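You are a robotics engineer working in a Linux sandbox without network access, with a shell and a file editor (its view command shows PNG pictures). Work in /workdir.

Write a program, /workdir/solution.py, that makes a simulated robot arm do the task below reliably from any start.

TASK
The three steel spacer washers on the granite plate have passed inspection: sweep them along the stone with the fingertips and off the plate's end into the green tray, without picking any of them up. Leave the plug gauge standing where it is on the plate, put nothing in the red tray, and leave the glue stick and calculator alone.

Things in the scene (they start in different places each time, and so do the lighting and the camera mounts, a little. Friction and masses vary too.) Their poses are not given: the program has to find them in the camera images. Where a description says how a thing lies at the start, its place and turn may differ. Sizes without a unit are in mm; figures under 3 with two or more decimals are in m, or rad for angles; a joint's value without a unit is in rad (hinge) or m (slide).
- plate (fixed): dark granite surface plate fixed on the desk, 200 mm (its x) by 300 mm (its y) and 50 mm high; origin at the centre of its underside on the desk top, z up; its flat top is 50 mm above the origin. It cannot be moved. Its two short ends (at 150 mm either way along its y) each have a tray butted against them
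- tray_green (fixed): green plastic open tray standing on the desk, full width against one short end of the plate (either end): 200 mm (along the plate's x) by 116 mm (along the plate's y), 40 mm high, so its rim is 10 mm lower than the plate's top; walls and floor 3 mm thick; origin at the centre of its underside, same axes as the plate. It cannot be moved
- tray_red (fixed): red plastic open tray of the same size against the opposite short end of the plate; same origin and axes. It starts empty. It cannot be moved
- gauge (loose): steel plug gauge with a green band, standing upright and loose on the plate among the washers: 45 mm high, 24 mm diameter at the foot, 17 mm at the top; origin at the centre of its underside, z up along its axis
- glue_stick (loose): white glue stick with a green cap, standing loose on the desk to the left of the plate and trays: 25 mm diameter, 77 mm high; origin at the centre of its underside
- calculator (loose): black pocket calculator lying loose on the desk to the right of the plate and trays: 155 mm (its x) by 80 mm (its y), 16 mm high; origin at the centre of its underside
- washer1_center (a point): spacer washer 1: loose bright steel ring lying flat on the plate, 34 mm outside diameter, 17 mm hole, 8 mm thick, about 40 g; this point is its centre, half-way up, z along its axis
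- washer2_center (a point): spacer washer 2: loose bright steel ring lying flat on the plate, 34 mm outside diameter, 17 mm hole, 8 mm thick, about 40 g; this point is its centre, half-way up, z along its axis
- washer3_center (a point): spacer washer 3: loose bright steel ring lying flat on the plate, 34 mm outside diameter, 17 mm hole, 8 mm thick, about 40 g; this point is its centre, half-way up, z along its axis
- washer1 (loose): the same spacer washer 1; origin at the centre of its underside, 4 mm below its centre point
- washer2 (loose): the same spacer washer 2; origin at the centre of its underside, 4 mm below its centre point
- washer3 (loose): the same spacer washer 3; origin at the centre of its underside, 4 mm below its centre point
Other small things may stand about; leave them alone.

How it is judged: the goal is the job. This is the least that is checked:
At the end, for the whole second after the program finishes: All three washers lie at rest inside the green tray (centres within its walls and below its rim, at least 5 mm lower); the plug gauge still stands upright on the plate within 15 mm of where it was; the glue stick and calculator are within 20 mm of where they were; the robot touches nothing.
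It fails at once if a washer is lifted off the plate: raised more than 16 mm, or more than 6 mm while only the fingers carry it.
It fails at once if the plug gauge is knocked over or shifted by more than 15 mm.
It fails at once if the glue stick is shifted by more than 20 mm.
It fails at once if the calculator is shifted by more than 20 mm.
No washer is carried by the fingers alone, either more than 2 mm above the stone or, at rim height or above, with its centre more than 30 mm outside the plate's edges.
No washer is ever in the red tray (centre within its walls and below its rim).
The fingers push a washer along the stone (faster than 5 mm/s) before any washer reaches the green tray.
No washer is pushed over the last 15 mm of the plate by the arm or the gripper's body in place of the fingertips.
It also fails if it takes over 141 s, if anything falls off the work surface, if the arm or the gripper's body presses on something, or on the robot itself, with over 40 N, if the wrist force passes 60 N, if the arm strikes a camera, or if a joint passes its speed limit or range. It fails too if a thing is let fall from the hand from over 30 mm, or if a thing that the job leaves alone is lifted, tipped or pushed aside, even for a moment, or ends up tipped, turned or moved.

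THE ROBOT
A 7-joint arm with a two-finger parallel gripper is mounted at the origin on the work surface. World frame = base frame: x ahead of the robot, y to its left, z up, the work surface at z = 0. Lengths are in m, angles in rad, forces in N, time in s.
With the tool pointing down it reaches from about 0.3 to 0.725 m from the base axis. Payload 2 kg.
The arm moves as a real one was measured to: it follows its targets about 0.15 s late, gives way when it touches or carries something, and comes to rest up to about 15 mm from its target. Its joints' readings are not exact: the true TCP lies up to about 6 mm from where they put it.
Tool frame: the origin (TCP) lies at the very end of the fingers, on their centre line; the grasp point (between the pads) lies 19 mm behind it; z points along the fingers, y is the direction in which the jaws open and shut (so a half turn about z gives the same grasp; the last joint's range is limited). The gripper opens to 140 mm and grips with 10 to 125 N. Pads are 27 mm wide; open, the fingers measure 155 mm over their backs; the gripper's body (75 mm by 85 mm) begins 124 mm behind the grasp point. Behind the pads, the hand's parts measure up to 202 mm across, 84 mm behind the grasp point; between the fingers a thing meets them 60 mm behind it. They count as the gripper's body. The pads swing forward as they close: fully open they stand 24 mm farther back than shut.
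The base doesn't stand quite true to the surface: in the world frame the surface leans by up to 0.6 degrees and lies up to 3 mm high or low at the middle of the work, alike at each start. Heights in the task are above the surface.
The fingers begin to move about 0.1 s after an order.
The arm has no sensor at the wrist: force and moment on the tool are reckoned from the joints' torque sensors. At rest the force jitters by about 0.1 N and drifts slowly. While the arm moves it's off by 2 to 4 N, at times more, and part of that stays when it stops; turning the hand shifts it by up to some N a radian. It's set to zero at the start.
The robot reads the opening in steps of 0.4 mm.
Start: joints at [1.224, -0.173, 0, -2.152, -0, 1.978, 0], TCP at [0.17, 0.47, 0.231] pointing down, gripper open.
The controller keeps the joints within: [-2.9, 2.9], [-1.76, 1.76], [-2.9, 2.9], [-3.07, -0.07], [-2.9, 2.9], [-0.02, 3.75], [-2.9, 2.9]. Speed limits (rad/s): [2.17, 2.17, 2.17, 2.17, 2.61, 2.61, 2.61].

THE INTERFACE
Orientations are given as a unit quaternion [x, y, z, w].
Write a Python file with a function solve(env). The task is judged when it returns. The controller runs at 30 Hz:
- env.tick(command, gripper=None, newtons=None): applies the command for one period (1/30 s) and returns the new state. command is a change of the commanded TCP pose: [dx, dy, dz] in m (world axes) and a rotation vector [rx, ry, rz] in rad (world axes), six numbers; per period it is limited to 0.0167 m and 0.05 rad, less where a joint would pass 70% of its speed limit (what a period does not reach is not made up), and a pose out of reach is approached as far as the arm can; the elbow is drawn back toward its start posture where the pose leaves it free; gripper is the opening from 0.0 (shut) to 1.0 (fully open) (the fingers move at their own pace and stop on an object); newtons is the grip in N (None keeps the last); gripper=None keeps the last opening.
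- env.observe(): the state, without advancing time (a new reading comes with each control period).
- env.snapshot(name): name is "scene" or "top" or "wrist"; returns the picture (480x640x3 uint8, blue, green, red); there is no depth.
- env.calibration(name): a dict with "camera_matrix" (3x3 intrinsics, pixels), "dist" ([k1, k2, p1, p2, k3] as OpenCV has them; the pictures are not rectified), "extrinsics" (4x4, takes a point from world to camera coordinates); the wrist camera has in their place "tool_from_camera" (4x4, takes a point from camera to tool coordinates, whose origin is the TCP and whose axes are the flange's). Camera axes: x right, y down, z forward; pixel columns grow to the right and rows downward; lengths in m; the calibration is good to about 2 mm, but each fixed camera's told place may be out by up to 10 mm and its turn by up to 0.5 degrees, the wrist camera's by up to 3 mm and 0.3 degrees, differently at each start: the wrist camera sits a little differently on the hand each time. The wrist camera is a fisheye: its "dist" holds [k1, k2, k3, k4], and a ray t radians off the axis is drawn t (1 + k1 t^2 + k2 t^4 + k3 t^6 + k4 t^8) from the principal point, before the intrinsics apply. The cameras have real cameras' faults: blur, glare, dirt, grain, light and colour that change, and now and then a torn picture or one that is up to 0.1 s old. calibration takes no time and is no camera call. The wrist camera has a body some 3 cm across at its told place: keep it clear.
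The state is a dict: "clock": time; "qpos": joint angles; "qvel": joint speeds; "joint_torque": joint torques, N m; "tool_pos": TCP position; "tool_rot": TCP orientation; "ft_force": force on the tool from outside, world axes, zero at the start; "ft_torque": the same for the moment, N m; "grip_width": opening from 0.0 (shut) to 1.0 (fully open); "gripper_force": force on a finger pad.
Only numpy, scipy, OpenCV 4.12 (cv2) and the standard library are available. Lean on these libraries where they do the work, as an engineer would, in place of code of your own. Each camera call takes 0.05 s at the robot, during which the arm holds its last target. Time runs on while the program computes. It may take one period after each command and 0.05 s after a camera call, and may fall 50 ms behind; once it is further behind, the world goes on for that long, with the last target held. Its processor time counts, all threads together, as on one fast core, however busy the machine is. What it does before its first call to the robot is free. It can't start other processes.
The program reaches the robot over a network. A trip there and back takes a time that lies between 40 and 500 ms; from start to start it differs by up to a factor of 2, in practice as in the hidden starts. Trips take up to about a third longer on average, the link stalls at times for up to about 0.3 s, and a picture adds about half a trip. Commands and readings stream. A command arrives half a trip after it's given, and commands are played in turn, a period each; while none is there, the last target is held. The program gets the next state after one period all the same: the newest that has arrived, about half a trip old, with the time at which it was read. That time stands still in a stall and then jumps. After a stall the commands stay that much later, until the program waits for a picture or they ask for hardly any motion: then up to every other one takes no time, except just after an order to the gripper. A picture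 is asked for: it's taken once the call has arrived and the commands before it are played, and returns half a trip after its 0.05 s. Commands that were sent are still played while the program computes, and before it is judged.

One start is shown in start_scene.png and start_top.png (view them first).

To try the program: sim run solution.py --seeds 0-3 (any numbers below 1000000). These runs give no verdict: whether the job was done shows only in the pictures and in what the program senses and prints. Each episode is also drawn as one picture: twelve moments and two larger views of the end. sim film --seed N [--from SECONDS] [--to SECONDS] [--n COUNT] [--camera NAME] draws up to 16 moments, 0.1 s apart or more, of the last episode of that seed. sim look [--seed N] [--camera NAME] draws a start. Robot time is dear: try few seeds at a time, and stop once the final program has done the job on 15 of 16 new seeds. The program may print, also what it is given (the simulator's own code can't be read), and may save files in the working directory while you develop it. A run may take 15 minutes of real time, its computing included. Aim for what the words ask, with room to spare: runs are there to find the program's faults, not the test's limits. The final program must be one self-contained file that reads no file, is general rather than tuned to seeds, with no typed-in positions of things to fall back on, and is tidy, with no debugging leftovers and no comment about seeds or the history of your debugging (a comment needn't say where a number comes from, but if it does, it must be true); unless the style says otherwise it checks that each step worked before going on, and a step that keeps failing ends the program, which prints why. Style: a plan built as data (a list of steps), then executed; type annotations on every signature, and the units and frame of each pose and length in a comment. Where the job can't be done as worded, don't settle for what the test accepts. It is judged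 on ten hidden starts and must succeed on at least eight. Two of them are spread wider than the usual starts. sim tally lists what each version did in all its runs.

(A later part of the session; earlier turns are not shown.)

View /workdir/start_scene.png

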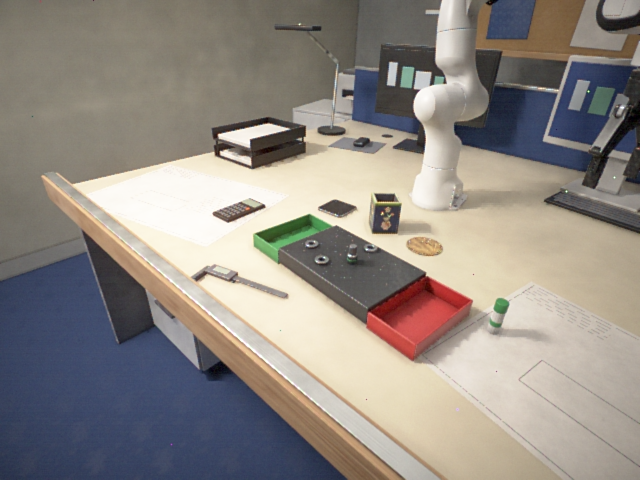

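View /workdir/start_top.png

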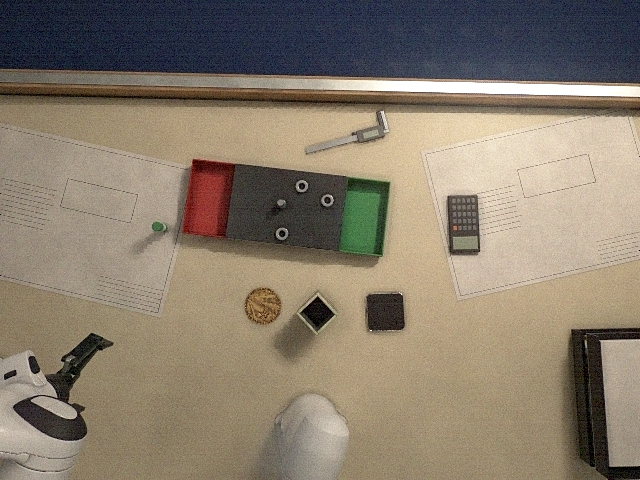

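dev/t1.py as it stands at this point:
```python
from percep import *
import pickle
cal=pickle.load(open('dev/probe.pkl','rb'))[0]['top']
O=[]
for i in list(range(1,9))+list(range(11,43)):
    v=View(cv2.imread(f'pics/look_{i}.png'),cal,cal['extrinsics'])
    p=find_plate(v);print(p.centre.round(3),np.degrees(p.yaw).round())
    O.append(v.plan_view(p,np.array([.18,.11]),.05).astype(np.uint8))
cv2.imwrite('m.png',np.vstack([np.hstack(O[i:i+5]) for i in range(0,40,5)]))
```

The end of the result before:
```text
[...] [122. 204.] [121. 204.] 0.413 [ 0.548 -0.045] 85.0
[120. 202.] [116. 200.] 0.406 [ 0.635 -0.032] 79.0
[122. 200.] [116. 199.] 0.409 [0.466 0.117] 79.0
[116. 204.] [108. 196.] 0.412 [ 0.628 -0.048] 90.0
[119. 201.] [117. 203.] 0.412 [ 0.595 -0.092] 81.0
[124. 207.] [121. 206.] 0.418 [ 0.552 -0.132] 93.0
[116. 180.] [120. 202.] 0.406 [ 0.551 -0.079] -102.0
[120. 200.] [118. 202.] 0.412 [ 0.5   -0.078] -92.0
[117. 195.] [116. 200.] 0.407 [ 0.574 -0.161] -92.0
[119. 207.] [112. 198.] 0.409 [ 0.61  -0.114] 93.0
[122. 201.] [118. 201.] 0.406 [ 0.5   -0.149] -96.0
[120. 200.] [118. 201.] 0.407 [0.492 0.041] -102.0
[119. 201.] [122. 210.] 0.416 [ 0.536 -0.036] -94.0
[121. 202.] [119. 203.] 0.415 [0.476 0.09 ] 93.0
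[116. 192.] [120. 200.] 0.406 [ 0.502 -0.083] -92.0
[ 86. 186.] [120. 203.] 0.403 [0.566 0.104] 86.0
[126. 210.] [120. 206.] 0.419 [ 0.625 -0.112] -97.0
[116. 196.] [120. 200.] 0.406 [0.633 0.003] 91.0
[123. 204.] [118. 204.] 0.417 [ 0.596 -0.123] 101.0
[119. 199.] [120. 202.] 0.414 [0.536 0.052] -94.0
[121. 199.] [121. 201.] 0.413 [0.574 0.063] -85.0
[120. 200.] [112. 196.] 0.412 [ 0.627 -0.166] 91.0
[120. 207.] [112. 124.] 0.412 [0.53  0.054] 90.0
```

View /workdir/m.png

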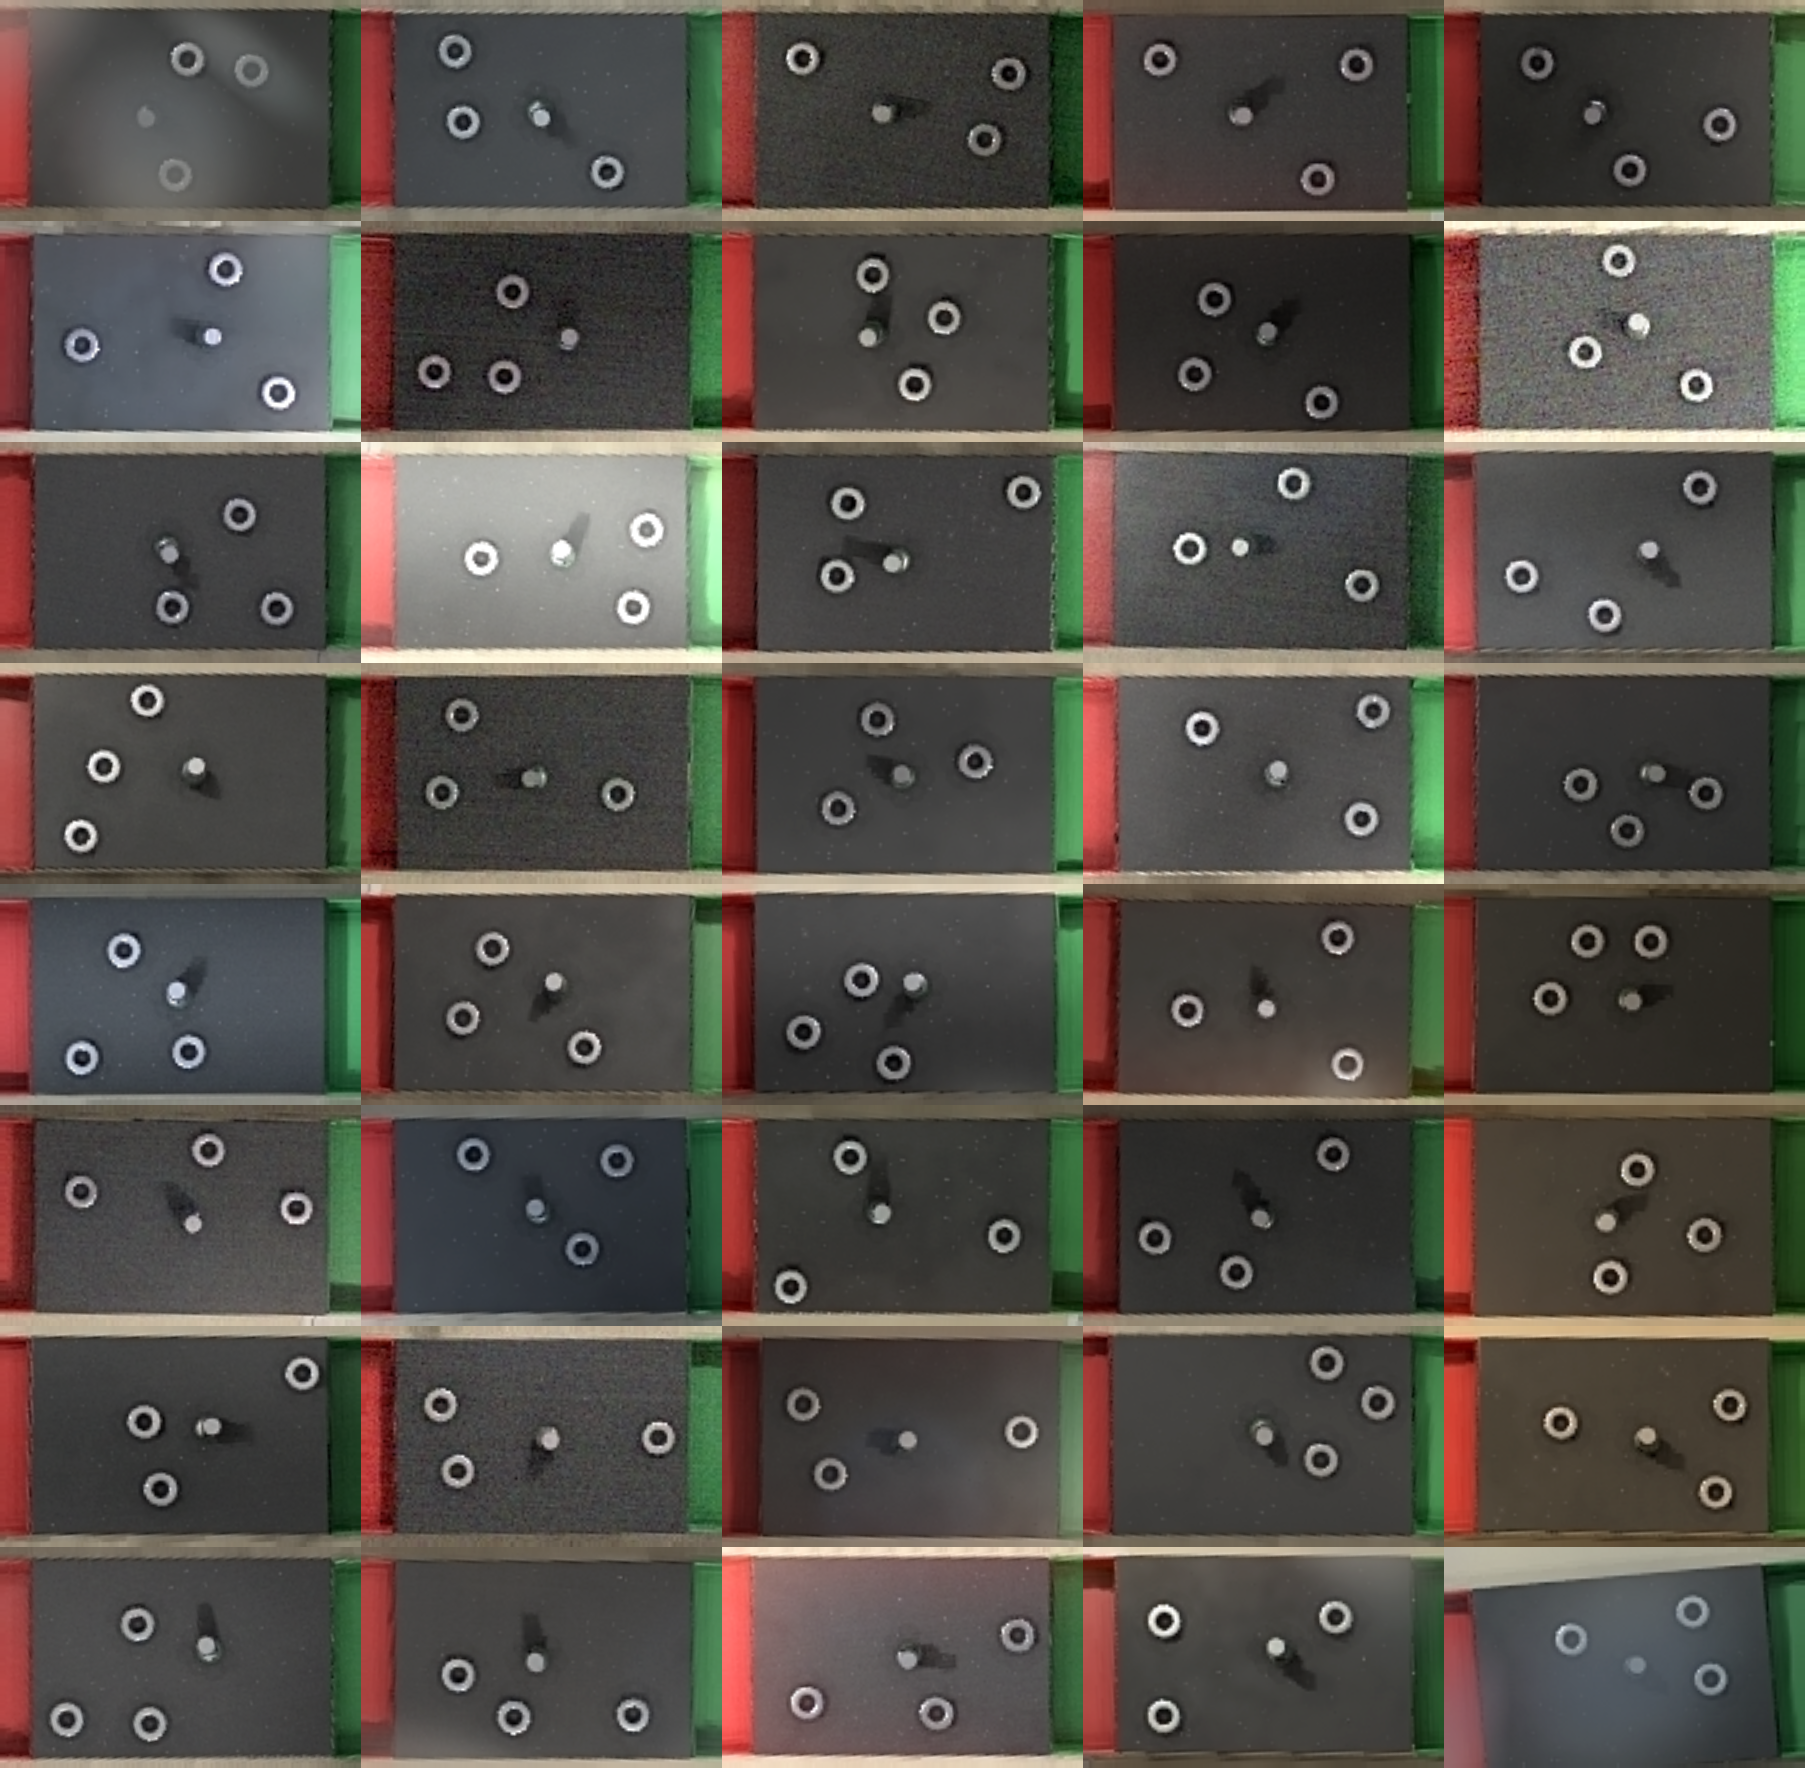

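```bash
cd /workdir; cat > solution.py <<'E'
"""Sweep three washers off a granite plate into the green tray with the fingertips.

The jaws are held a little apart, so that the two fingertips cradle a washer from behind without
gripping it, and are steered along a curve that keeps clear of the plug gauge.

Lengths are in m, angles in rad, forces in N and times in s. The frames are:
  world  the robot's base frame, as the joint readings give it;
  plate  (u, v) from the plate's centre, u toward the green tray, v to the left of u;
  tool   origin at the TCP, z along the fingers, y across the jaws.
A heading is the direction of -x of the tool (the wrist camera's side), measured about world z.
"""
from __future__ import annotations

from collections import deque
from dataclasses import dataclass, field, replace
from functools import partial
from typing import Any, Callable

import cv2
import numpy as np
from scipy.ndimage import gaussian_filter1d
from scipy.spatial.transform import Rotation

Array = np.ndarray

# The scene's sizes, m.
PLATE_HALF = np.array([0.150, 0.100])  # along u and v of the plate frame
PLATE_TOP = 0.050  # above the desk
TRAY_LENGTH, TRAY_RIM, TRAY_FLOOR = 0.116, 0.040, 0.003  # along u; above the desk; above the desk
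WASHER_RADIUS, WASHER_HOLE_RADIUS, WASHER_HEIGHT = 0.017, 0.0085, 0.008
GAUGE_RADIUS, GAUGE_TOP_RADIUS, GAUGE_HEIGHT = 0.012, 0.0085, 0.045
WASHER_COUNT = 3

# The hand, m, tool frame.
FULL_OPENING, JAW_GAP = 0.140, 0.022
FINGERS_HALF = np.array([0.0135, JAW_GAP / 2 + 0.0075])  # both fingertips' outline, along x and y
CRADLE = FINGERS_HALF[0] + np.sqrt(WASHER_RADIUS**2 - (JAW_GAP / 2) ** 2)  # TCP to washer's centre

# The motions.
PERIOD = 1 / 30  # s
TIME_LIMIT = 141.0  # s
SURVEY_HEIGHT, HOVER_HEIGHT, SWEEP_HEIGHT = 0.150, 0.070, 0.0025  # m, fingertips above the stone
RUN_UP = 0.012  # m, the fingers come down this far short of a washer
OVERRUN = 0.018  # m, a washer's centre is pushed this far past the plate's end
TRAVEL_SPEED, SWEEP_SPEED, TOUCH_SPEED = 0.25, 0.040, 0.012  # m/s
TRAVEL_TURN_RATE, SWEEP_TURN_RATE = 1.0, 0.45  # rad/s
TOUCH_FORCE, JAM_FORCE = 6.0, 25.0  # N
EASY_REACH, FULL_REACH = 0.69, 0.77  # m, from the base axis
WRIST_RANGE = 2.70  # rad, how far the last joint may be turned

PIXEL = 0.001  # m, the side of a pixel in a plan view


class StepFailed(Exception):
    """A step's own check did not pass."""


def require(condition: bool, reason: str) -> None:
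    if not condition:
        raise StepFailed(reason)


def direction(angle: Array | float) -> Array:
    """Unit vectors (..., 2) at angles in rad."""
    return np.stack([np.cos(angle), np.sin(angle)], axis=-1)


def wrap(angle: Array | float) -> Array:
    """Angles in rad, brought into [-pi, pi)."""
    return (np.asarray(angle) + np.pi) % (2 * np.pi) - np.pi


@dataclass(frozen=True)
class Plate:
    """Where the plate frame and the stone's surface are."""

    centre: Array  # (x, y), m, world
    yaw: float  # direction of u, rad, world
    top: float = PLATE_TOP  # z of the stone at the centre, m, world
    slope: Array = field(default_factory=lambda: np.zeros(2))  # dz/dx and dz/dy, world

    def axes(self) -> Array:
        return direction(self.yaw + np.array([0, np.pi / 2]))

    def to_world(self, uv: Array, height: float) -> Array:
        """Points (..., 3), m, world, that lie `height` m above the stone at `uv` (m, plate)."""
        offset = uv @ self.axes()
        z = self.top + offset @ self.slope + height
        return np.concatenate([self.centre + offset, z[..., None]], axis=-1)


# ---------------------------------------------------------------------------------------- seeing


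@dataclass(frozen=True)
class View:
    """A picture and the camera's pose when it was taken."""

    image: Array
    calibration: dict[str, Any]
    camera_from_world: Array  # 4x4, m

    def project(self, points: Array) -> Array:
        """The pixels (..., 2) at which points (..., 3; m, world) are drawn."""
        pose = self.camera_from_world
        local = points.reshape(-1, 1, 3) @ pose[:3, :3].T + pose[:3, 3]
        lens = cv2.fisheye if "tool_from_camera" in self.calibration else cv2
        pixels, _ = lens.projectPoints(
            local, np.zeros(3), np.zeros(3), np.asarray(self.calibration["camera_matrix"], float),
            np.asarray(self.calibration["dist"], float))
        return pixels.reshape(*points.shape[:-1], 2)

    def plan_view(self, plate: Plate, half: Array, height: float, pixel: float = PIXEL) -> Array:
        """The picture redrawn on the plane `height` m above the stone.

        Columns run along u and rows along v, from -half to +half (m, plate), `pixel` m apart.
        """
        size = 2 * np.round(half / pixel).astype(int) + 1
        grid = [((np.arange(n // 4) + 0.5) / (n // 4) - 0.5) * n * pixel for n in size]
        pixels = self.project(plate.to_world(np.dstack(np.meshgrid(*grid)), height))
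        lookup = cv2.resize(pixels.astype(np.float32), tuple(size))
        return cv2.remap(self.image, lookup, None, cv2.INTER_LINEAR).astype(np.float32)


def tints(image: Array) -> tuple[Array, Array]:
    """How green and how red each pixel is, as log ratios that ignore brightness."""
    blue, green, red = cv2.split(cv2.GaussianBlur(image, (0, 0), 1.0) + 15)
    return np.log(green / np.maximum(red, blue)), np.log(red / np.maximum(green, blue))


def plate_from_trays(view: View) -> Plate:
    """The plate's rough pose: midway between the red and the green tray."""
    pixel, half = 0.004, np.array([FULL_REACH / 2, FULL_REACH])  # m; all that is in reach ahead
    desk = Plate(np.array([FULL_REACH / 2 + 0.1, 0.0]), 0.0)
    green, red = tints(view.plan_view(desk, half, TRAY_RIM - PLATE_TOP, pixel))
    centres = []
    for name, mask in (("green", green > 0.10), ("red", red > 0.35)):
        mask = cv2.morphologyEx(mask.astype(np.uint8), cv2.MORPH_OPEN, np.ones((5, 5)))
        outlines, _ = cv2.findContours(mask, cv2.RETR_EXTERNAL, cv2.CHAIN_APPROX_SIMPLE)
        require(len(outlines) > 0, f"no {name} tray in sight")
        middle = cv2.minAreaRect(max(outlines, key=cv2.contourArea))[0]
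        centres.append(desk.centre + np.array(middle) * pixel - half)
    span = centres[0] - centres[1]
    require(abs(np.linalg.norm(span) - 2 * PLATE_HALF[0] - TRAY_LENGTH) < 0.05,
            "the green and red patches are not a plate's length apart")
    return replace(desk, centre=np.mean(centres, axis=0), yaw=float(np.arctan2(span[1], span[0])))


def fit_plate(view: View, guess: Plate) -> Plate:
    """The plate's pose from its two long edges (dark to light) and its end (grey to green)."""
    search = 40  # pixels either way
    end, side = np.round(PLATE_HALF / PIXEL).astype(int)
    image = view.plan_view(guess, PLATE_HALF + (search + 10) * PIXEL, 0.0)
    rows, columns = image.shape[:2]
    row0, column0 = rows // 2, columns // 2
    light = np.log(cv2.cvtColor(image, cv2.COLOR_BGR2GRAY) + 15)
    edges = np.dstack([np.gradient(light, axis=0), np.gradient(tints(image)[0], axis=1)])
    shifts = np.arange(-search, search + 1)
    fits = []
    for degrees in np.arange(-10, 10.1, 0.5):
        turn = cv2.getRotationMatrix2D((column0, row0), degrees, 1.0)
        turned = cv2.warpAffine(edges, turn, (columns, rows))
        across = gaussian_filter1d(turned[:, column0 - 100:column0 + 120, 0].mean(axis=1), 2.5)
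        along = gaussian_filter1d(turned[row0 - 65:row0 + 65, :, 1].mean(axis=0), 2.5)
        sides = across[row0 + side + shifts] - across[row0 - side + shifts]
        ends = along[column0 + end + shifts]
        fits.append((sides.max(), ends.max(), degrees, shifts[ends.argmax()], shifts[sides.argmax()]))
    side_contrast, end_contrast, degrees, du, dv = max(fits)
    require(side_contrast > 0.04 and end_contrast > 0.005, "the plate's edges are not in sight")
    plate = replace(guess, yaw=guess.yaw + np.radians(degrees))
    return replace(plate, centre=plate.to_world(np.array([du, dv]) * PIXEL, 0.0)[:2])


def ring_likeness(grey: Array, inner: float, outer: float) -> Array:
    """The correlation of a plan view, at each pixel, with a bright ring of these radii (m)."""
    reach = round(outer / PIXEL) + 5
    radius = np.hypot(*np.mgrid[-reach:reach + 1, -reach:reach + 1]) * PIXEL
    ring = cv2.GaussianBlur(((radius >= inner) & (radius <= outer)).astype(np.float32), (0, 0), 1.0)
    padded = cv2.copyMakeBorder(grey, reach, reach, reach, reach, cv2.BORDER_REPLICATE)
    return cv2.matchTemplate(padded, ring, cv2.TM_CCOEFF_NORMED)


def stone_likeness(view: View, plate: Plate, height: float, inner: float, outer: float) -> Array:
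    """Ring likeness over the plate for a face `height` m above the stone; radii in m."""
    grey = cv2.cvtColor(view.plan_view(plate, PLATE_HALF, height), cv2.COLOR_BGR2GRAY)
    return ring_likeness(grey, inner, outer)


def blank(likeness: Array, uv: Array, radius: float) -> None:
    """Strike a disc (m, plate) out of a likeness map of the plate."""
    centre = np.round((uv + PLATE_HALF) / PIXEL).astype(int)
    cv2.circle(likeness, tuple(centre.tolist()), round(radius / PIXEL), -1.0, cv2.FILLED)


def peak(likeness: Array) -> tuple[float, Array]:
    """The best score in a likeness map of the plate, and its place (m, plate)."""
    _, score, _, place = cv2.minMaxLoc(likeness)
    return score, np.array(place) * PIXEL - PLATE_HALF


def find_washers(view: View, plate: Plate) -> list[Array]:
    """The centres (m, plate) of the washers seen on the stone."""
    likeness = stone_likeness(view, plate, WASHER_HEIGHT, WASHER_HOLE_RADIUS, WASHER_RADIUS)
    washers = []
    while len(washers) < WASHER_COUNT:
        score, uv = peak(likeness)
        if score < 0.55:
            break
        washers.append(uv)
        blank(likeness, uv, 1.6 * WASHER_RADIUS)
    return washers


def gauge_likeness(view: View, plate: Plate) -> Array:
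    return stone_likeness(view, plate, GAUGE_HEIGHT, 0.0, GAUGE_TOP_RADIUS)


def find_gauge(view: View, plate: Plate, overhead: Array, washers: list[Array]) -> Array:
    """The gauge's axis (m, plate), where this view and the overhead likeness map agree."""
    likeness = (gauge_likeness(view, plate) + cv2.dilate(overhead, np.ones((15, 15)))) / 2
    for uv in washers:
        blank(likeness, uv, WASHER_RADIUS + GAUGE_RADIUS)
    score, uv = peak(likeness)
    require(score > 0.55, "the plug gauge is not in sight")
    return uv


# -------------------------------------------------------------------------------------- planning


@dataclass(frozen=True)
class Stroke:
    """One washer's way into the tray."""

    path: Array  # (n, 2), the washer's centre, m, plate
    heading: Array  # (n,), rad, from the plate's u
    cost: float

    def tcp(self) -> Array:
        """(n + 1, 2), m, plate: where the fingers come down, then where they follow the path."""
        return behind(self.path, self.heading)


def behind(path: Array, heading: Array) -> Array:
    """The TCP (m, plate) that cradles a washer along paths (..., n, 2), with the run-up first."""
    tcp = path - CRADLE * direction(heading)
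    return np.concatenate([tcp[..., :1, :] - RUN_UP * direction(heading[..., :1]), tcp], axis=-2)


def with_run_up(heading: Array) -> Array:
    """Headings (..., n), rad, with the first repeated for the run-up."""
    return np.concatenate([heading[..., :1], heading], axis=-1)


def finger_distance(tcp: Array, forward: Array, point: Array) -> Array:
    """The distance (m) from a point to the outline of fingertips that face `forward`; plate frame."""
    du, dv = point[0] - tcp[..., 0], point[1] - tcp[..., 1]
    ahead = np.abs(du * forward[..., 0] + dv * forward[..., 1]) - FINGERS_HALF[0]
    aside = np.abs(dv * forward[..., 0] - du * forward[..., 1]) - FINGERS_HALF[1]
    return np.hypot(np.maximum(ahead, 0), np.maximum(aside, 0))


def bezier(controls: Array, samples: int) -> tuple[Array, Array]:
    """Points (m, plate) and headings (rad) along cubic curves with control points (..., 4, 2)."""
    t = np.linspace(0, 1, samples)[:, None]
    points = np.hstack([(1 - t) ** 3, 3 * t * (1 - t) ** 2, 3 * t**2 * (1 - t), t**3]) @ controls
    tangent = np.hstack([(1 - t) ** 2, 2 * t * (1 - t), t**2]) @ np.diff(controls, axis=-2)
    return points, np.arctan2(tangent[..., 1], tangent[..., 0])


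def candidate_curves(washer: Array) -> Array:
    """Control points (k, 4, 2; m, plate) of a fan of curves from a washer to past the plate's end."""
    end_u = PLATE_HALF[0] + OVERRUN
    start_heading, lead, tail, end_heading, end_v = (axis.ravel() for axis in np.meshgrid(
        np.radians(np.arange(-100, 101, 10)), [0.02, 0.05, 0.08, 0.11], [0.3, 0.6, 0.9],
        np.radians([-15, 0, 15]), np.linspace(-0.06, 0.06, 7)))
    start = np.broadcast_to(washer, (len(lead), 2))
    end = np.column_stack([np.full_like(end_v, end_u), end_v])
    return np.stack([start, start + lead[:, None] * direction(start_heading),
                     end - (tail * (end_u - washer[0]))[:, None] * direction(end_heading), end], axis=1)


def plan_stroke(plate: Plate, washer: Array, others: list[Array], gauge: Array) -> Stroke:
    """The roomiest gentle curve for a washer; the cost is infinite if none is safe. All m, plate."""
    controls = candidate_curves(washer)
    path, heading = bezier(controls, 28)
    tcp, facing = behind(path, heading), with_run_up(heading)
    forward = direction(facing)
    world = plate.to_world(tcp, 0.0)
    lengths = np.linalg.norm(np.diff(path, axis=1), axis=-1)
    turns = np.abs(np.diff(heading, axis=1))

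    def room(point: Array, radius: float) -> Array:
        to_washer = np.linalg.norm(path - point, axis=-1).min(axis=1) - WASHER_RADIUS
        return np.minimum(to_washer, finger_distance(tcp, forward, point).min(axis=1)) - radius

    side_limit = min(0.022, PLATE_HALF[1] - abs(washer[1]) - 0.002)
    footing = (PLATE_HALF - np.abs(tcp[:, 0] + FINGERS_HALF[0] * forward[:, 0])).min(axis=1)
    azimuth = np.arctan2(world[..., 1], world[..., 0])
    wrist = np.abs(wrap(plate.yaw + np.pi - azimuth[:, :1]) + facing - (azimuth - azimuth[:, :1]))
    margins = [  # (margin, least allowed, ample, weight), m
        (room(gauge, GAUGE_RADIUS), 0.008, 0.030, 6.0),
        (PLATE_HALF[1] - np.abs(path[..., 1]).max(axis=1), side_limit, 0.040, 2.0),
        (footing, -0.002, 0.012, 1.0),
        ((lengths / np.maximum(turns, 1e-6)).min(axis=1), 0.018, 0.070, 1.5),
        (FULL_REACH - np.hypot(world[..., 0], world[..., 1]).max(axis=1), 0.0,
         FULL_REACH - EASY_REACH, 3.0),
    ] + [(room(other, WASHER_RADIUS), 0.003, 0.018, 3.0) for other in others]
    cost = lengths.sum(axis=1) + 0.1 * turns.sum(axis=1) + 0.05 * np.abs(heading).max(axis=1)
    for margin, least, ample, weight in margins:
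        cost += np.where(margin < least, np.inf,
                         weight * np.clip((ample - margin) / (ample - least), 0, 1) ** 2)
    cost[wrist.max(axis=1) > WRIST_RANGE] = np.inf
    best = int(cost.argmin())
    return Stroke(*bezier(controls[best], 100), float(cost[best]))


def easiest_stroke(plate: Plate, washers: list[Array], gauge: Array) -> Stroke:
    """The stroke for whichever washer has the most room; washers and gauge in m, plate."""
    strokes = [plan_stroke(plate, washer, washers[:i] + washers[i + 1:], gauge)
               for i, washer in enumerate(washers)]
    best = min(strokes, key=lambda stroke: stroke.cost)
    require(np.isfinite(best.cost), "no washer has a safe way to the tray")
    return best


def free_spot(plate: Plate, wanted: Array, things: list[Array]) -> Array:
    """The place nearest `wanted` where the fingers can touch bare stone; all m, plate."""
    spots = np.mgrid[-0.13:0.131:0.01, -0.07:0.071:0.01].reshape(2, -1).T
    room = np.min([finger_distance(spots, direction(0.0), thing) for thing in things], axis=0)
    reach = np.linalg.norm(plate.to_world(spots, 0.0)[:, :2], axis=1)
    spots = spots[(room > WASHER_RADIUS + 0.018) & (reach < EASY_REACH)]
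    require(len(spots) > 0, "no bare stone within reach")
    return spots[np.linalg.norm(spots - wanted, axis=1).argmin()]


# ---------------------------------------------------------------------------------------- moving


def pointing_down(heading: float) -> Rotation:
    """The tool's orientation (world) with the fingers down, at a heading in rad."""
    return Rotation.from_euler("xz", [np.pi, heading + np.pi])


class Arm:
    """Streams goal poses to the arm, and trims away the sag that joint friction leaves."""

    TRIM_GAIN = 0.8  # 1/s; low, because a reading can trail its command by most of a second
    TRIM_LIMIT = 0.025  # m
    TRAIL = 30  # periods by which a reading may trail its command

    def __init__(self, env: Any) -> None:
        self.env = env
        self.state = env.observe()
        self.sent_position = self.position()  # m, world
        self.sent_rotation = self.rotation()  # world
        self.goal = self.position()  # TCP, m, world
        x_axis = self.rotation().apply([1, 0, 0])
        self.heading = float(np.arctan2(x_axis[1], x_axis[0]) + np.pi)  # rad; pi is mid-range
        self.trim = np.zeros(3)  # m, world
        self.trail = deque([self.goal], maxlen=self.TRAIL)

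    def position(self) -> Array:
        """The TCP as last read, m, world."""
        return np.array(self.state["tool_pos"], float)

    def rotation(self) -> Rotation:
        return Rotation.from_quat(self.state["tool_rot"])

    def force(self) -> Array:
        """The force on the tool, N, world."""
        return np.array(self.state["ft_force"], float)

    def tip_drop(self) -> float:
        """How far (m) the hand's tilt puts the fingertips' lowest corner below the TCP."""
        return float(np.abs(self.rotation().as_matrix()[2, :2]) @ FINGERS_HALF)

    def error(self) -> Array:
        """From the TCP to the nearest point of the goal's recent trail, m, world."""
        offsets = np.array(self.trail) - self.position()
        return offsets[np.linalg.norm(offsets, axis=1).argmin()]

    def tick(self, goal: Array, heading: float, trimming: bool = True) -> None:
        """Aim at a TCP position (m, world) and heading (rad, world) for one period."""
        self.goal, self.heading = goal, heading
        self.trail.append(goal)
        position, rotation = goal + self.trim, pointing_down(heading)
        command = np.r_[position - self.sent_position, (rotation * self.sent_rotation.inv()).as_rotvec()]
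        self.sent_position, self.sent_rotation = position, rotation
        last_clock = self.state["clock"]
        self.state = self.env.tick(command, JAW_GAP / FULL_OPENING)
        if trimming and self.state["clock"] > last_clock:
            self.trim = np.clip(self.trim + self.TRIM_GAIN * PERIOD * self.error(),
                                -self.TRIM_LIMIT, self.TRIM_LIMIT)

    def follow(self, points: Array, headings: Array, speed: float, turn_rate: float,
               trimming: bool = True, guarded: bool = True) -> None:
        """Run through TCP points (n, 3; m, world) and headings (rad, world), easing in and out."""
        points, headings = np.vstack([self.goal, points]), np.r_[self.heading, headings]
        spans = np.maximum(np.linalg.norm(np.diff(points, axis=0), axis=1) / speed,
                           np.abs(np.diff(headings)) / turn_rate)
        times = np.r_[0, np.cumsum(spans + 1e-6)]
        ease = np.hanning(15)
        pace = np.convolve(np.ones(int(times[-1] / PERIOD) + 1), ease)
        poses = np.column_stack([points, headings])
        for time in np.cumsum(pace) / pace.sum() * times[-1]:
            pose = np.array([np.interp(time, times, column) for column in poses.T])
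            self.tick(pose[:3], pose[3], trimming)
            require(not guarded or np.linalg.norm(self.force()) < JAM_FORCE, "the hand met something")

    def travel(self, point: Array, heading: float) -> None:
        """Go straight to a TCP position (m, world) and heading (rad, world) through free air."""
        middle = np.arctan2(point[1], point[0]) + np.pi  # the heading at the last joint's mid-range
        self.follow(point[None], middle + wrap([heading - middle]), TRAVEL_SPEED, TRAVEL_TURN_RATE,
                    trimming=False)

    def rise(self, z: float) -> None:
        """Go straight up to at least a height z (m, world)."""
        if self.goal[2] < z:
            self.follow(np.r_[self.goal[:2], z][None], np.array([self.heading]), TRAVEL_SPEED / 2,
                        TRAVEL_TURN_RATE, trimming=False, guarded=False)

    def settle(self, tolerance: float, patience: float) -> float:
        """Wait up to `patience` s to rest within `tolerance` m of the goal; the distance left, m."""
        for count in range(round(patience / PERIOD)):
            still = np.abs(self.state["qvel"]).max() < 0.03
            self.tick(self.goal, self.heading, trimming=still or count > self.TRAIL)
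            if still and np.linalg.norm(self.goal - self.position()) < tolerance:
                break
        return float(np.linalg.norm(self.goal - self.position()))

    def look(self, camera: str) -> View:
        image = self.env.snapshot(camera)
        self.state = self.env.observe()
        self.trail.extend([self.goal] * self.TRAIL)
        calibration = self.env.calibration(camera)
        if "extrinsics" in calibration:
            return View(image, calibration, np.asarray(calibration["extrinsics"]))
        world_from_tool = np.eye(4)
        world_from_tool[:3, :3], world_from_tool[:3, 3] = self.rotation().as_matrix(), self.position()
        return View(image, calibration, np.linalg.inv(world_from_tool @ calibration["tool_from_camera"]))


# ----------------------------------------------------------------------------------------- steps


class Job:
    """What is known of the scene, and the steps that act on it."""

    plate: Plate
    overhead_gauge: Array  # likeness map of the plate from the top camera
    gauge: Array  # m, plate

    def __init__(self, env: Any) -> None:
        self.arm = Arm(env)
        self.washers: list[Array] = []  # those on the stone, m, plate
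        self.touches: list[Array] = []  # points of the stone's surface, m, world
        self.surveys = 0

    def locate_plate(self) -> None:
        view = self.arm.look("top")
        self.plate = fit_plate(view, plate_from_trays(view))
        self.overhead_gauge = gauge_likeness(view, self.plate)

    def go_above(self, uv: Array, height: float, heading: float = 0.0) -> None:
        """Take the TCP to `height` m over `uv` (m, plate), at a heading (rad, from u)."""
        self.lift()
        self.arm.travel(self.plate.to_world(uv, height), self.plate.yaw + heading)

    def lift(self) -> None:
        self.arm.rise(self.plate.top + HOVER_HEIGHT)

    def survey(self, expected: int | None = None) -> None:
        """See the whole plate from above its red end, from a slightly new place each time."""
        uv = np.array([-PLATE_HALF[0], (0.0, 0.03, -0.03)[self.surveys % 3]])
        self.surveys += 1
        self.go_above(uv, SURVEY_HEIGHT)
        self.arm.settle(0.020, 2.0)
        view = self.arm.look("wrist")
        plate = fit_plate(view, self.plate)
        washers = find_washers(view, plate)
        require(expected in (None, len(washers)), f"{len(washers)} washers seen, not {expected}")
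        self.gauge = find_gauge(view, plate, self.overhead_gauge, washers)
        self.plate, self.washers = plate, washers

    def touch_stone(self, wanted: Array) -> None:
        """Feel for the stone near `wanted` (m, plate), and refit its surface to all touches."""
        arm = self.arm
        uv = free_spot(self.plate, wanted, self.washers + [self.gauge])
        doubt = 0.006 if self.touches else 0.012  # m, in the stone's height
        self.go_above(uv, HOVER_HEIGHT)
        require(arm.settle(0.010, 2.5) < 0.012, "the arm did not get above the place to touch")
        arm.follow(self.plate.to_world(uv, doubt + 0.004)[None], np.array([arm.heading]),
                   TRAVEL_SPEED / 3, TRAVEL_TURN_RATE, trimming=False)
        free_force = arm.force()[2]
        while arm.force()[2] - free_force < TOUCH_FORCE:
            require(arm.goal[2] > self.plate.top - 0.040, "the stone was not felt")
            arm.tick(arm.goal - [0, 0, TOUCH_SPEED * PERIOD], arm.heading, trimming=False)
        touch = arm.position() - [0, 0, arm.tip_drop()]
        self.lift()
        require(abs(touch[2] - self.plate.to_world(uv, 0.0)[2]) < doubt + 0.002,
                "the stone was felt at an unlikely height")
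        self.touches.append(touch)
        points = np.array(self.touches)
        design = np.column_stack([np.ones(len(points)), points[:, :2] - self.plate.centre])
        level = 0.02 * np.eye(3)[1:]  # draws the fit toward level where the touches leave it open
        fit = np.linalg.lstsq(np.vstack([design, level]), np.r_[points[:, 2], 0, 0], rcond=None)[0]
        self.plate = replace(self.plate, top=float(fit[0]), slope=fit[1:])

    def sweep(self, stroke: Stroke) -> None:
        """Come down behind a washer and push it along a stroke."""
        arm, plate = self.arm, self.plate
        tcp = stroke.tcp()
        self.go_above(tcp[0], HOVER_HEIGHT, stroke.heading[0])
        arm.settle(0.004, 2.5)
        require(abs(arm.state["grip_width"] * FULL_OPENING - JAW_GAP) < 0.003, "the jaws are not set")
        offsets = [uv - stroke.path[0] for uv in find_washers(arm.look("wrist"), plate)]
        offsets = [offset for offset in offsets if np.linalg.norm(offset) < 0.012]
        require(len(offsets) == 1, "the washer is not in front of the fingers")
        points = plate.to_world(tcp + offsets[0], SWEEP_HEIGHT)
        headings = arm.heading + with_run_up(stroke.heading) - stroke.heading[0]
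        arm.follow(points[:1] + [0, 0, HOVER_HEIGHT - SWEEP_HEIGHT], headings[:1], TRAVEL_SPEED, 1.0)
        arm.follow(points[:1], headings[:1], SWEEP_SPEED, SWEEP_TURN_RATE)
        arm.settle(0.0015, 2.5)
        require(abs(arm.position()[2] - points[0, 2]) < 0.004, "the fingers did not get down to the stone")
        arm.follow(points, headings, SWEEP_SPEED, SWEEP_TURN_RATE)
        arm.settle(0.005, 2.0)
        self.lift()

    def clear_down_to(self, left: int) -> None:
        """Sweep one washer off, unless only `left` remain, and check by eye that it has gone."""
        if len(self.washers) > left:
            try:
                self.sweep(easiest_stroke(self.plate, self.washers, self.gauge))
                self.arm.settle(0.020, 2.0)
                self.arm.look("wrist")
            finally:
                self.survey()
        require(len(self.washers) <= left, "the washer is still on the plate")


@dataclass(frozen=True)
class Step:
    name: str
    action: Callable[[], None]
    tries: int = 3


def build_plan(job: Job) -> list[Step]:
    touch_places = np.array([[0.12, 0.06], [0.12, -0.06], [-0.12, 0.0]])  # m, plate
    return [
        Step("locate the plate", job.locate_plate),
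        Step("find the washers and the gauge", partial(job.survey, WASHER_COUNT)),
        *(Step("feel the stone's height", partial(job.touch_stone, uv)) for uv in touch_places),
        Step("look again, knowing the height", partial(job.survey, WASHER_COUNT)),
        *(Step(f"sweep washer {WASHER_COUNT - left}", partial(job.clear_down_to, left))
          for left in reversed(range(WASHER_COUNT))),
    ]


def solve(env: Any) -> None:
    job = Job(env)
    for step in build_plan(job):
        for attempt in range(1, step.tries + 1):
            try:
                step.action()
                break
            except StepFailed as failure:
                print(f"{step.name}, try {attempt}: {failure}")
        else:
            print(f"Stopped: could not {step.name}.")
            return
    print("Done.")
E
cat > dev/rec.py <<'E'


# ---- development recorder
import pickle as _pk, time as _tm, os as _os
_solve = solve
def solve(env):
    log=[];shots=[];marks=[]
    _t=Arm.tick
    def tick(self,g,h,trimming=True):
        _t(self,g,h,trimming); log.append((g.copy(),h,self.trim.copy(),self.state))
    Arm.tick=tick
    _l=Arm.look
    def look(self,c):
        v=_l(self,c); shots.append((c,v.image,v.calibration,v.camera_from_world,self.state,len(log))); return v
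    Arm.look=look
    _s=Job.sweep
    def sweep(self,st):
        i=len(log)
        try: _s(self,st)
        finally: marks.append((i,len(log),st.path,st.heading,st.cost,vars(self.plate),self.gauge,self.washers,self.touches))
    Job.sweep=sweep
    try: _solve(env)
    finally:
        Arm.tick=_t;Arm.look=_l;Job.sweep=_s
        key=int(abs(shots[0][3]).sum()*1e6)%1000000
        _pk.dump((log,shots,marks),open(f'dev/runs/{_tm.time():.0f}_{key}.pkl','wb'))
        print('rec',key)
E
mkdir -p dev/runs
cat > dev/t1.py <<'E'
import sys;sys.path.insert(0,'.')
from solution import *
import pickle,time
cal=pickle.load(open('dev/probe.pkl','rb'))[0]['top']
O=[]
for i in list(range(1,9))+list(range(11,43)):
    v=View(cv2.imread(f'pics/look_{i}.png'),cal,cal['extrinsics'])
    t=time.process_time()
    p=fit_plate(v,plate_from_trays(v));W=find_washers(v,p);gl=gauge_likeness(v,p);g=find_gauge(v,p,gl,W)
    t1=time.process_time()-t
    im=v.plan_view(p,np.array([.18,.11]),0).astype(np.uint8)
    px=lambda x:np.round(x*1e3+[180,110]).astype(np.int32)
    cv2.rectangle(im,(30,10),(330,210),(255,255,0));cv2.circle(im,tuple(px(g)),12,(0,0,255))
    out=[]
    t=time.process_time()
    while W:
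        try: s=easiest_stroke(p,W,g)
        except StepFailed as e: out.append('FAIL');break
        W=[w for w in W if np.linalg.norm(w-s.path[0])>1e-4]
        cv2.polylines(im,[px(s.path)],False,(0,255,255));cv2.polylines(im,[px(s.tcp())],False,(255,0,255))
        c=min(finger_distance(s.tcp(),direction(with_run_up(s.heading)),g).min(),np.linalg.norm(s.path-g,axis=1).min()-.017)-.012
        out.append((round(s.cost,1),round(c*1e3)))
    print(i-1 if i<9 else i-3,p.centre.round(3),np.degrees(p.yaw).round(),round(gl.max(),2),out,round(t1,2),round(time.process_time()-t,2))
    O.append(im)
cv2.imwrite('m.png',np.vstack([np.hstack(O[i:i+5]) for i in range(0,40,5)]))
E
python3 dev/t1.py
```

View /workdir/m.png

```text
0 [0.507 0.06 ] -102.0 0.94 [(0.3, 75), (0.2, 30), (0.4, 31)] 0.44 1.28
1 [ 0.618 -0.022] -80.0 0.85 [(0.2, 48), (0.3, 31), (0.4, 29)] 0.45 1.19
2 [0.541 0.068] -101.0 0.94 [(0.1, 61), (0.1, 36), (0.3, 30)] 0.42 1.08
3 [ 0.547 -0.145] -90.0 0.89 [(0.1, 59), (0.3, 30), (0.4, 42)] 0.4 1.1
4 [0.588 0.061] -101.0 0.75 [(0.1, 60), (0.2, 33), (0.4, 28)] 0.32 1.05
5 [0.469 0.14 ] 85.0 0.97 [(0.1, 29), (0.1, 37), (0.4, 29)] 0.37 1.09
6 [0.494 0.041] 86.0 0.9 [(0.2, 30), (0.5, 31), (0.5, 27)] 0.37 1.22
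7 [0.572 0.117] -98.0 0.97 [(0.2, 29), (0.3, 34), (0.2, 28)] 0.47 1.02
8 [0.544 0.018] 95.0 0.85 [(0.4, 28), (0.9, 45), (0.4, 28)] 0.46 1.09
9 [ 0.6   -0.016] 97.0 0.85 [(0.1, 36), (0.5, 28), (0.6, 35)] 0.33 0.95
10 [ 0.632 -0.126] -100.0 0.84 [(0.2, 34), (0.3, 63), (0.3, 29)] 0.29 0.98
11 [ 0.583 -0.13 ] 79.0 0.85 [(0.1, 35), (0.1, 33), (0.4, 30)] 0.34 1.04
12 [0.564 0.159] -98.0 0.82 [(0.0, 77), (0.2, 31), (0.7, 29)] 0.29 1.24
13 [0.595 0.141] -96.0 0.97 [(0.1, 58), (0.5, 36), (0.8, 26)] 0.43 1.01
14 [0.641 0.023] 96.0 0.96 [(0.2, 38), (0.4, 28), (0.5, 31)] 0.48 1.13
15 [ 0.64  -0.003] 78.0 0.96 [(0.3, 32), (0.5, 30), (1.5, 29)] 0.38 1.02
16 [0.449 0.086] -93.0 0.7 [(0.2, 33), (0.2, 33), (0.5, 30)] 0.48 1.18
17 [ 0.547 -0.047] 85.0 0.89 [(0.2, 32), (0.2, 30), (0.4, 29)] 0.45 1.02
18 [ 0.635 -0.037] 80.0 0.91 [(0.1, 31), (0.7, 51), (0.3, 29)] 0.38 1.07
19 [0.465 0.113] 79.0 0.75 [(2.0, 23), (1.1, 29), (3.4, 14)] 0.32 1.15
20 [ 0.628 -0.053] 90.0 0.87 [(0.3, 30), (0.4, 26), (0.4, 30)] 0.47 1.05
21 [ 0.596 -0.094] 81.0 0.96 [(0.1, 30), (0.3, 34), (0.5, 28)] 0.38 1.01
22 [ 0.554 -0.131] 93.0 0.9 [(0.8, 45), (0.3, 30), (0.9, 26)] 0.33 0.99
23 [ 0.556 -0.075] -100.0 0.98 [(0.1, 41), (0.1, 38), (0.5, 32)] 0.44 1.12
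24 [ 0.5   -0.076] -92.0 0.87 [(0.6, 27), (1.3, 23), (0.2, 31)] 0.34 0.97
25 [ 0.573 -0.156] -92.0 0.96 [(0.1, 41), (0.2, 38), (0.3, 33)] 0.25 1.24
26 [ 0.612 -0.119] 93.0 0.87 [(0.1, 36), (0.3, 30), (0.4, 26)] 0.55 1.08
27 [ 0.499 -0.143] -95.0 0.93 [(0.1, 61), (0.3, 29), (1.3, 39)] 0.4 1.34
28 [0.492 0.043] -102.0 0.88 [(0.1, 36), (0.3, 29), (0.4, 28)] 0.47 1.03
29 [ 0.537 -0.035] -94.0 0.96 [(0.1, 34), (0.3, 28), (0.3, 26)] 0.55 1.33
30 [0.477 0.088] 93.0 0.8 [(0.1, 43), (0.2, 32), (0.5, 29)] 0.52 1.34
31 [ 0.504 -0.078] -93.0 0.91 [(0.1, 45), (0.3, 32), (0.3, 29)] 0.49 1.09
32 [0.565 0.11 ] 87.0 0.98 [(0.1, 51), (0.3, 31), (0.5, 28)] 0.33 1.04
33 [ 0.624 -0.11 ] -97.0 0.89 [(0.8, 54), (0.2, 29), (1.0, 47)] 0.51 1.21
34 [ 0.631 -0.001] 92.0 0.94 [(0.1, 32), (0.1, 35), (0.4, 32)] 0.55 1.25
35 [ 0.595 -0.122] 101.0 0.84 [(0.6, 28), (0.8, 29), (0.3, 37)] 0.41 1.14
36 [0.537 0.052] -94.0 0.96 [(0.1, 44), (0.5, 27), (0.4, 29)] 0.32 1.29
37 [0.573 0.065] -85.0 0.91 [(0.1, 44), (0.2, 31), (0.3, 31)] 0.35 1.29
38 [ 0.63  -0.166] 91.0 0.98 [(0.2, 30), (0.3, 31), (0.7, 30)] 0.5 1.19
39 [0.512 0.051] 85.0 0.95 [(0.1, 30), (0.2, 30), (0.6, 29)] 0.41 1.33
```

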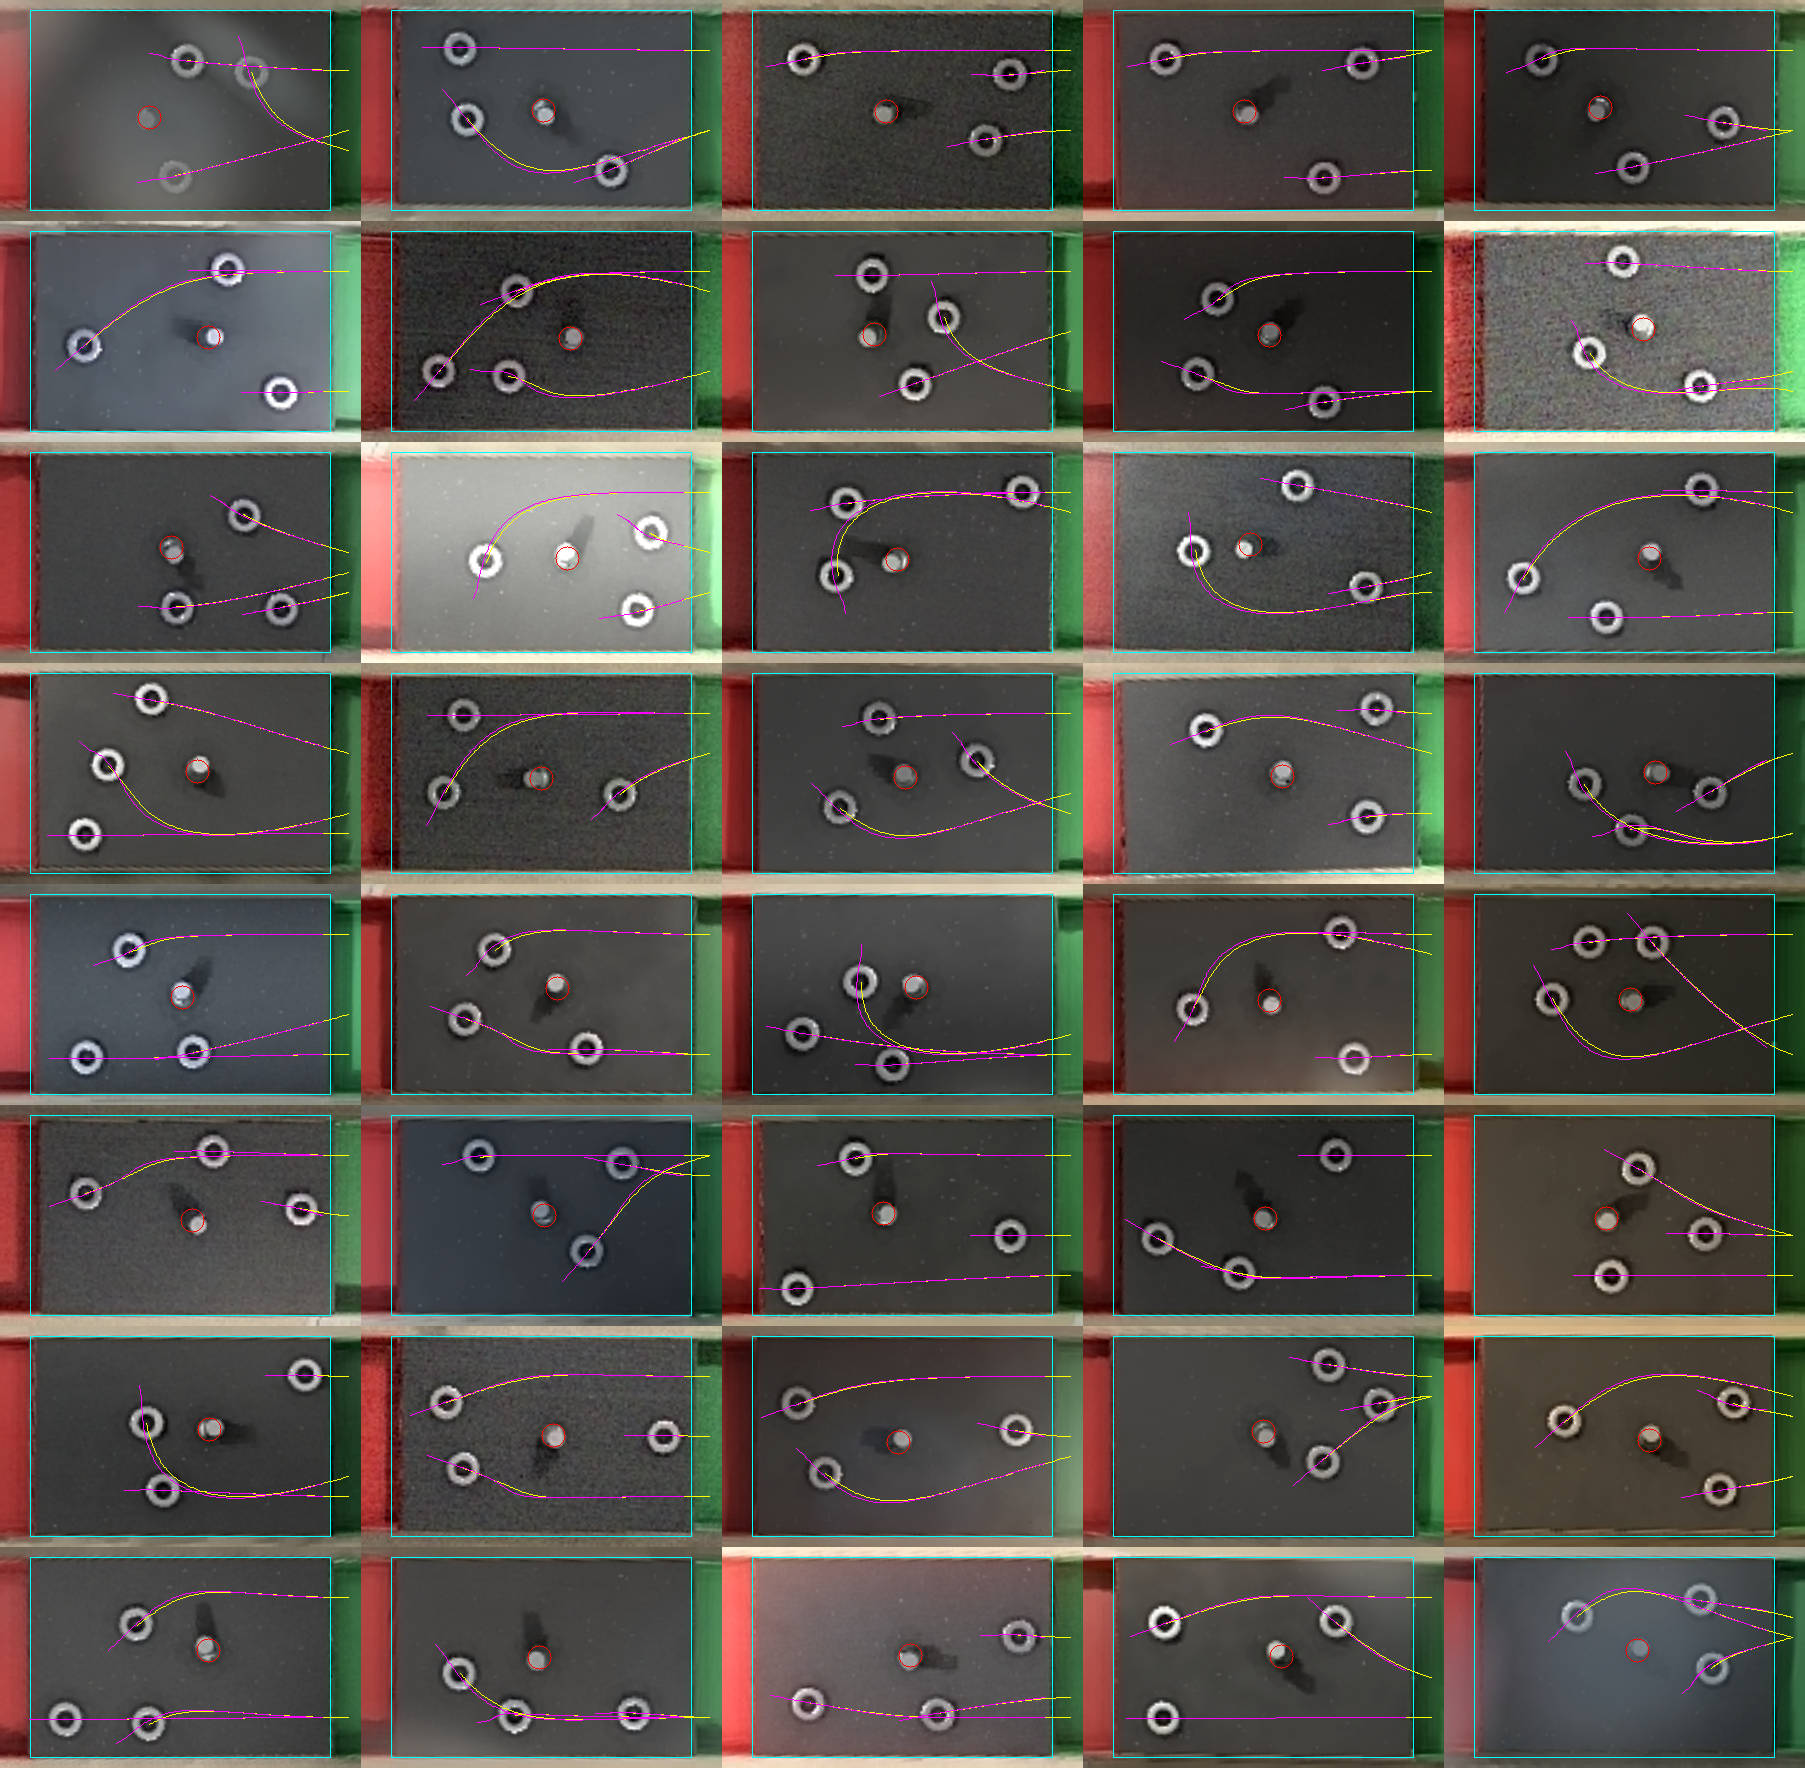

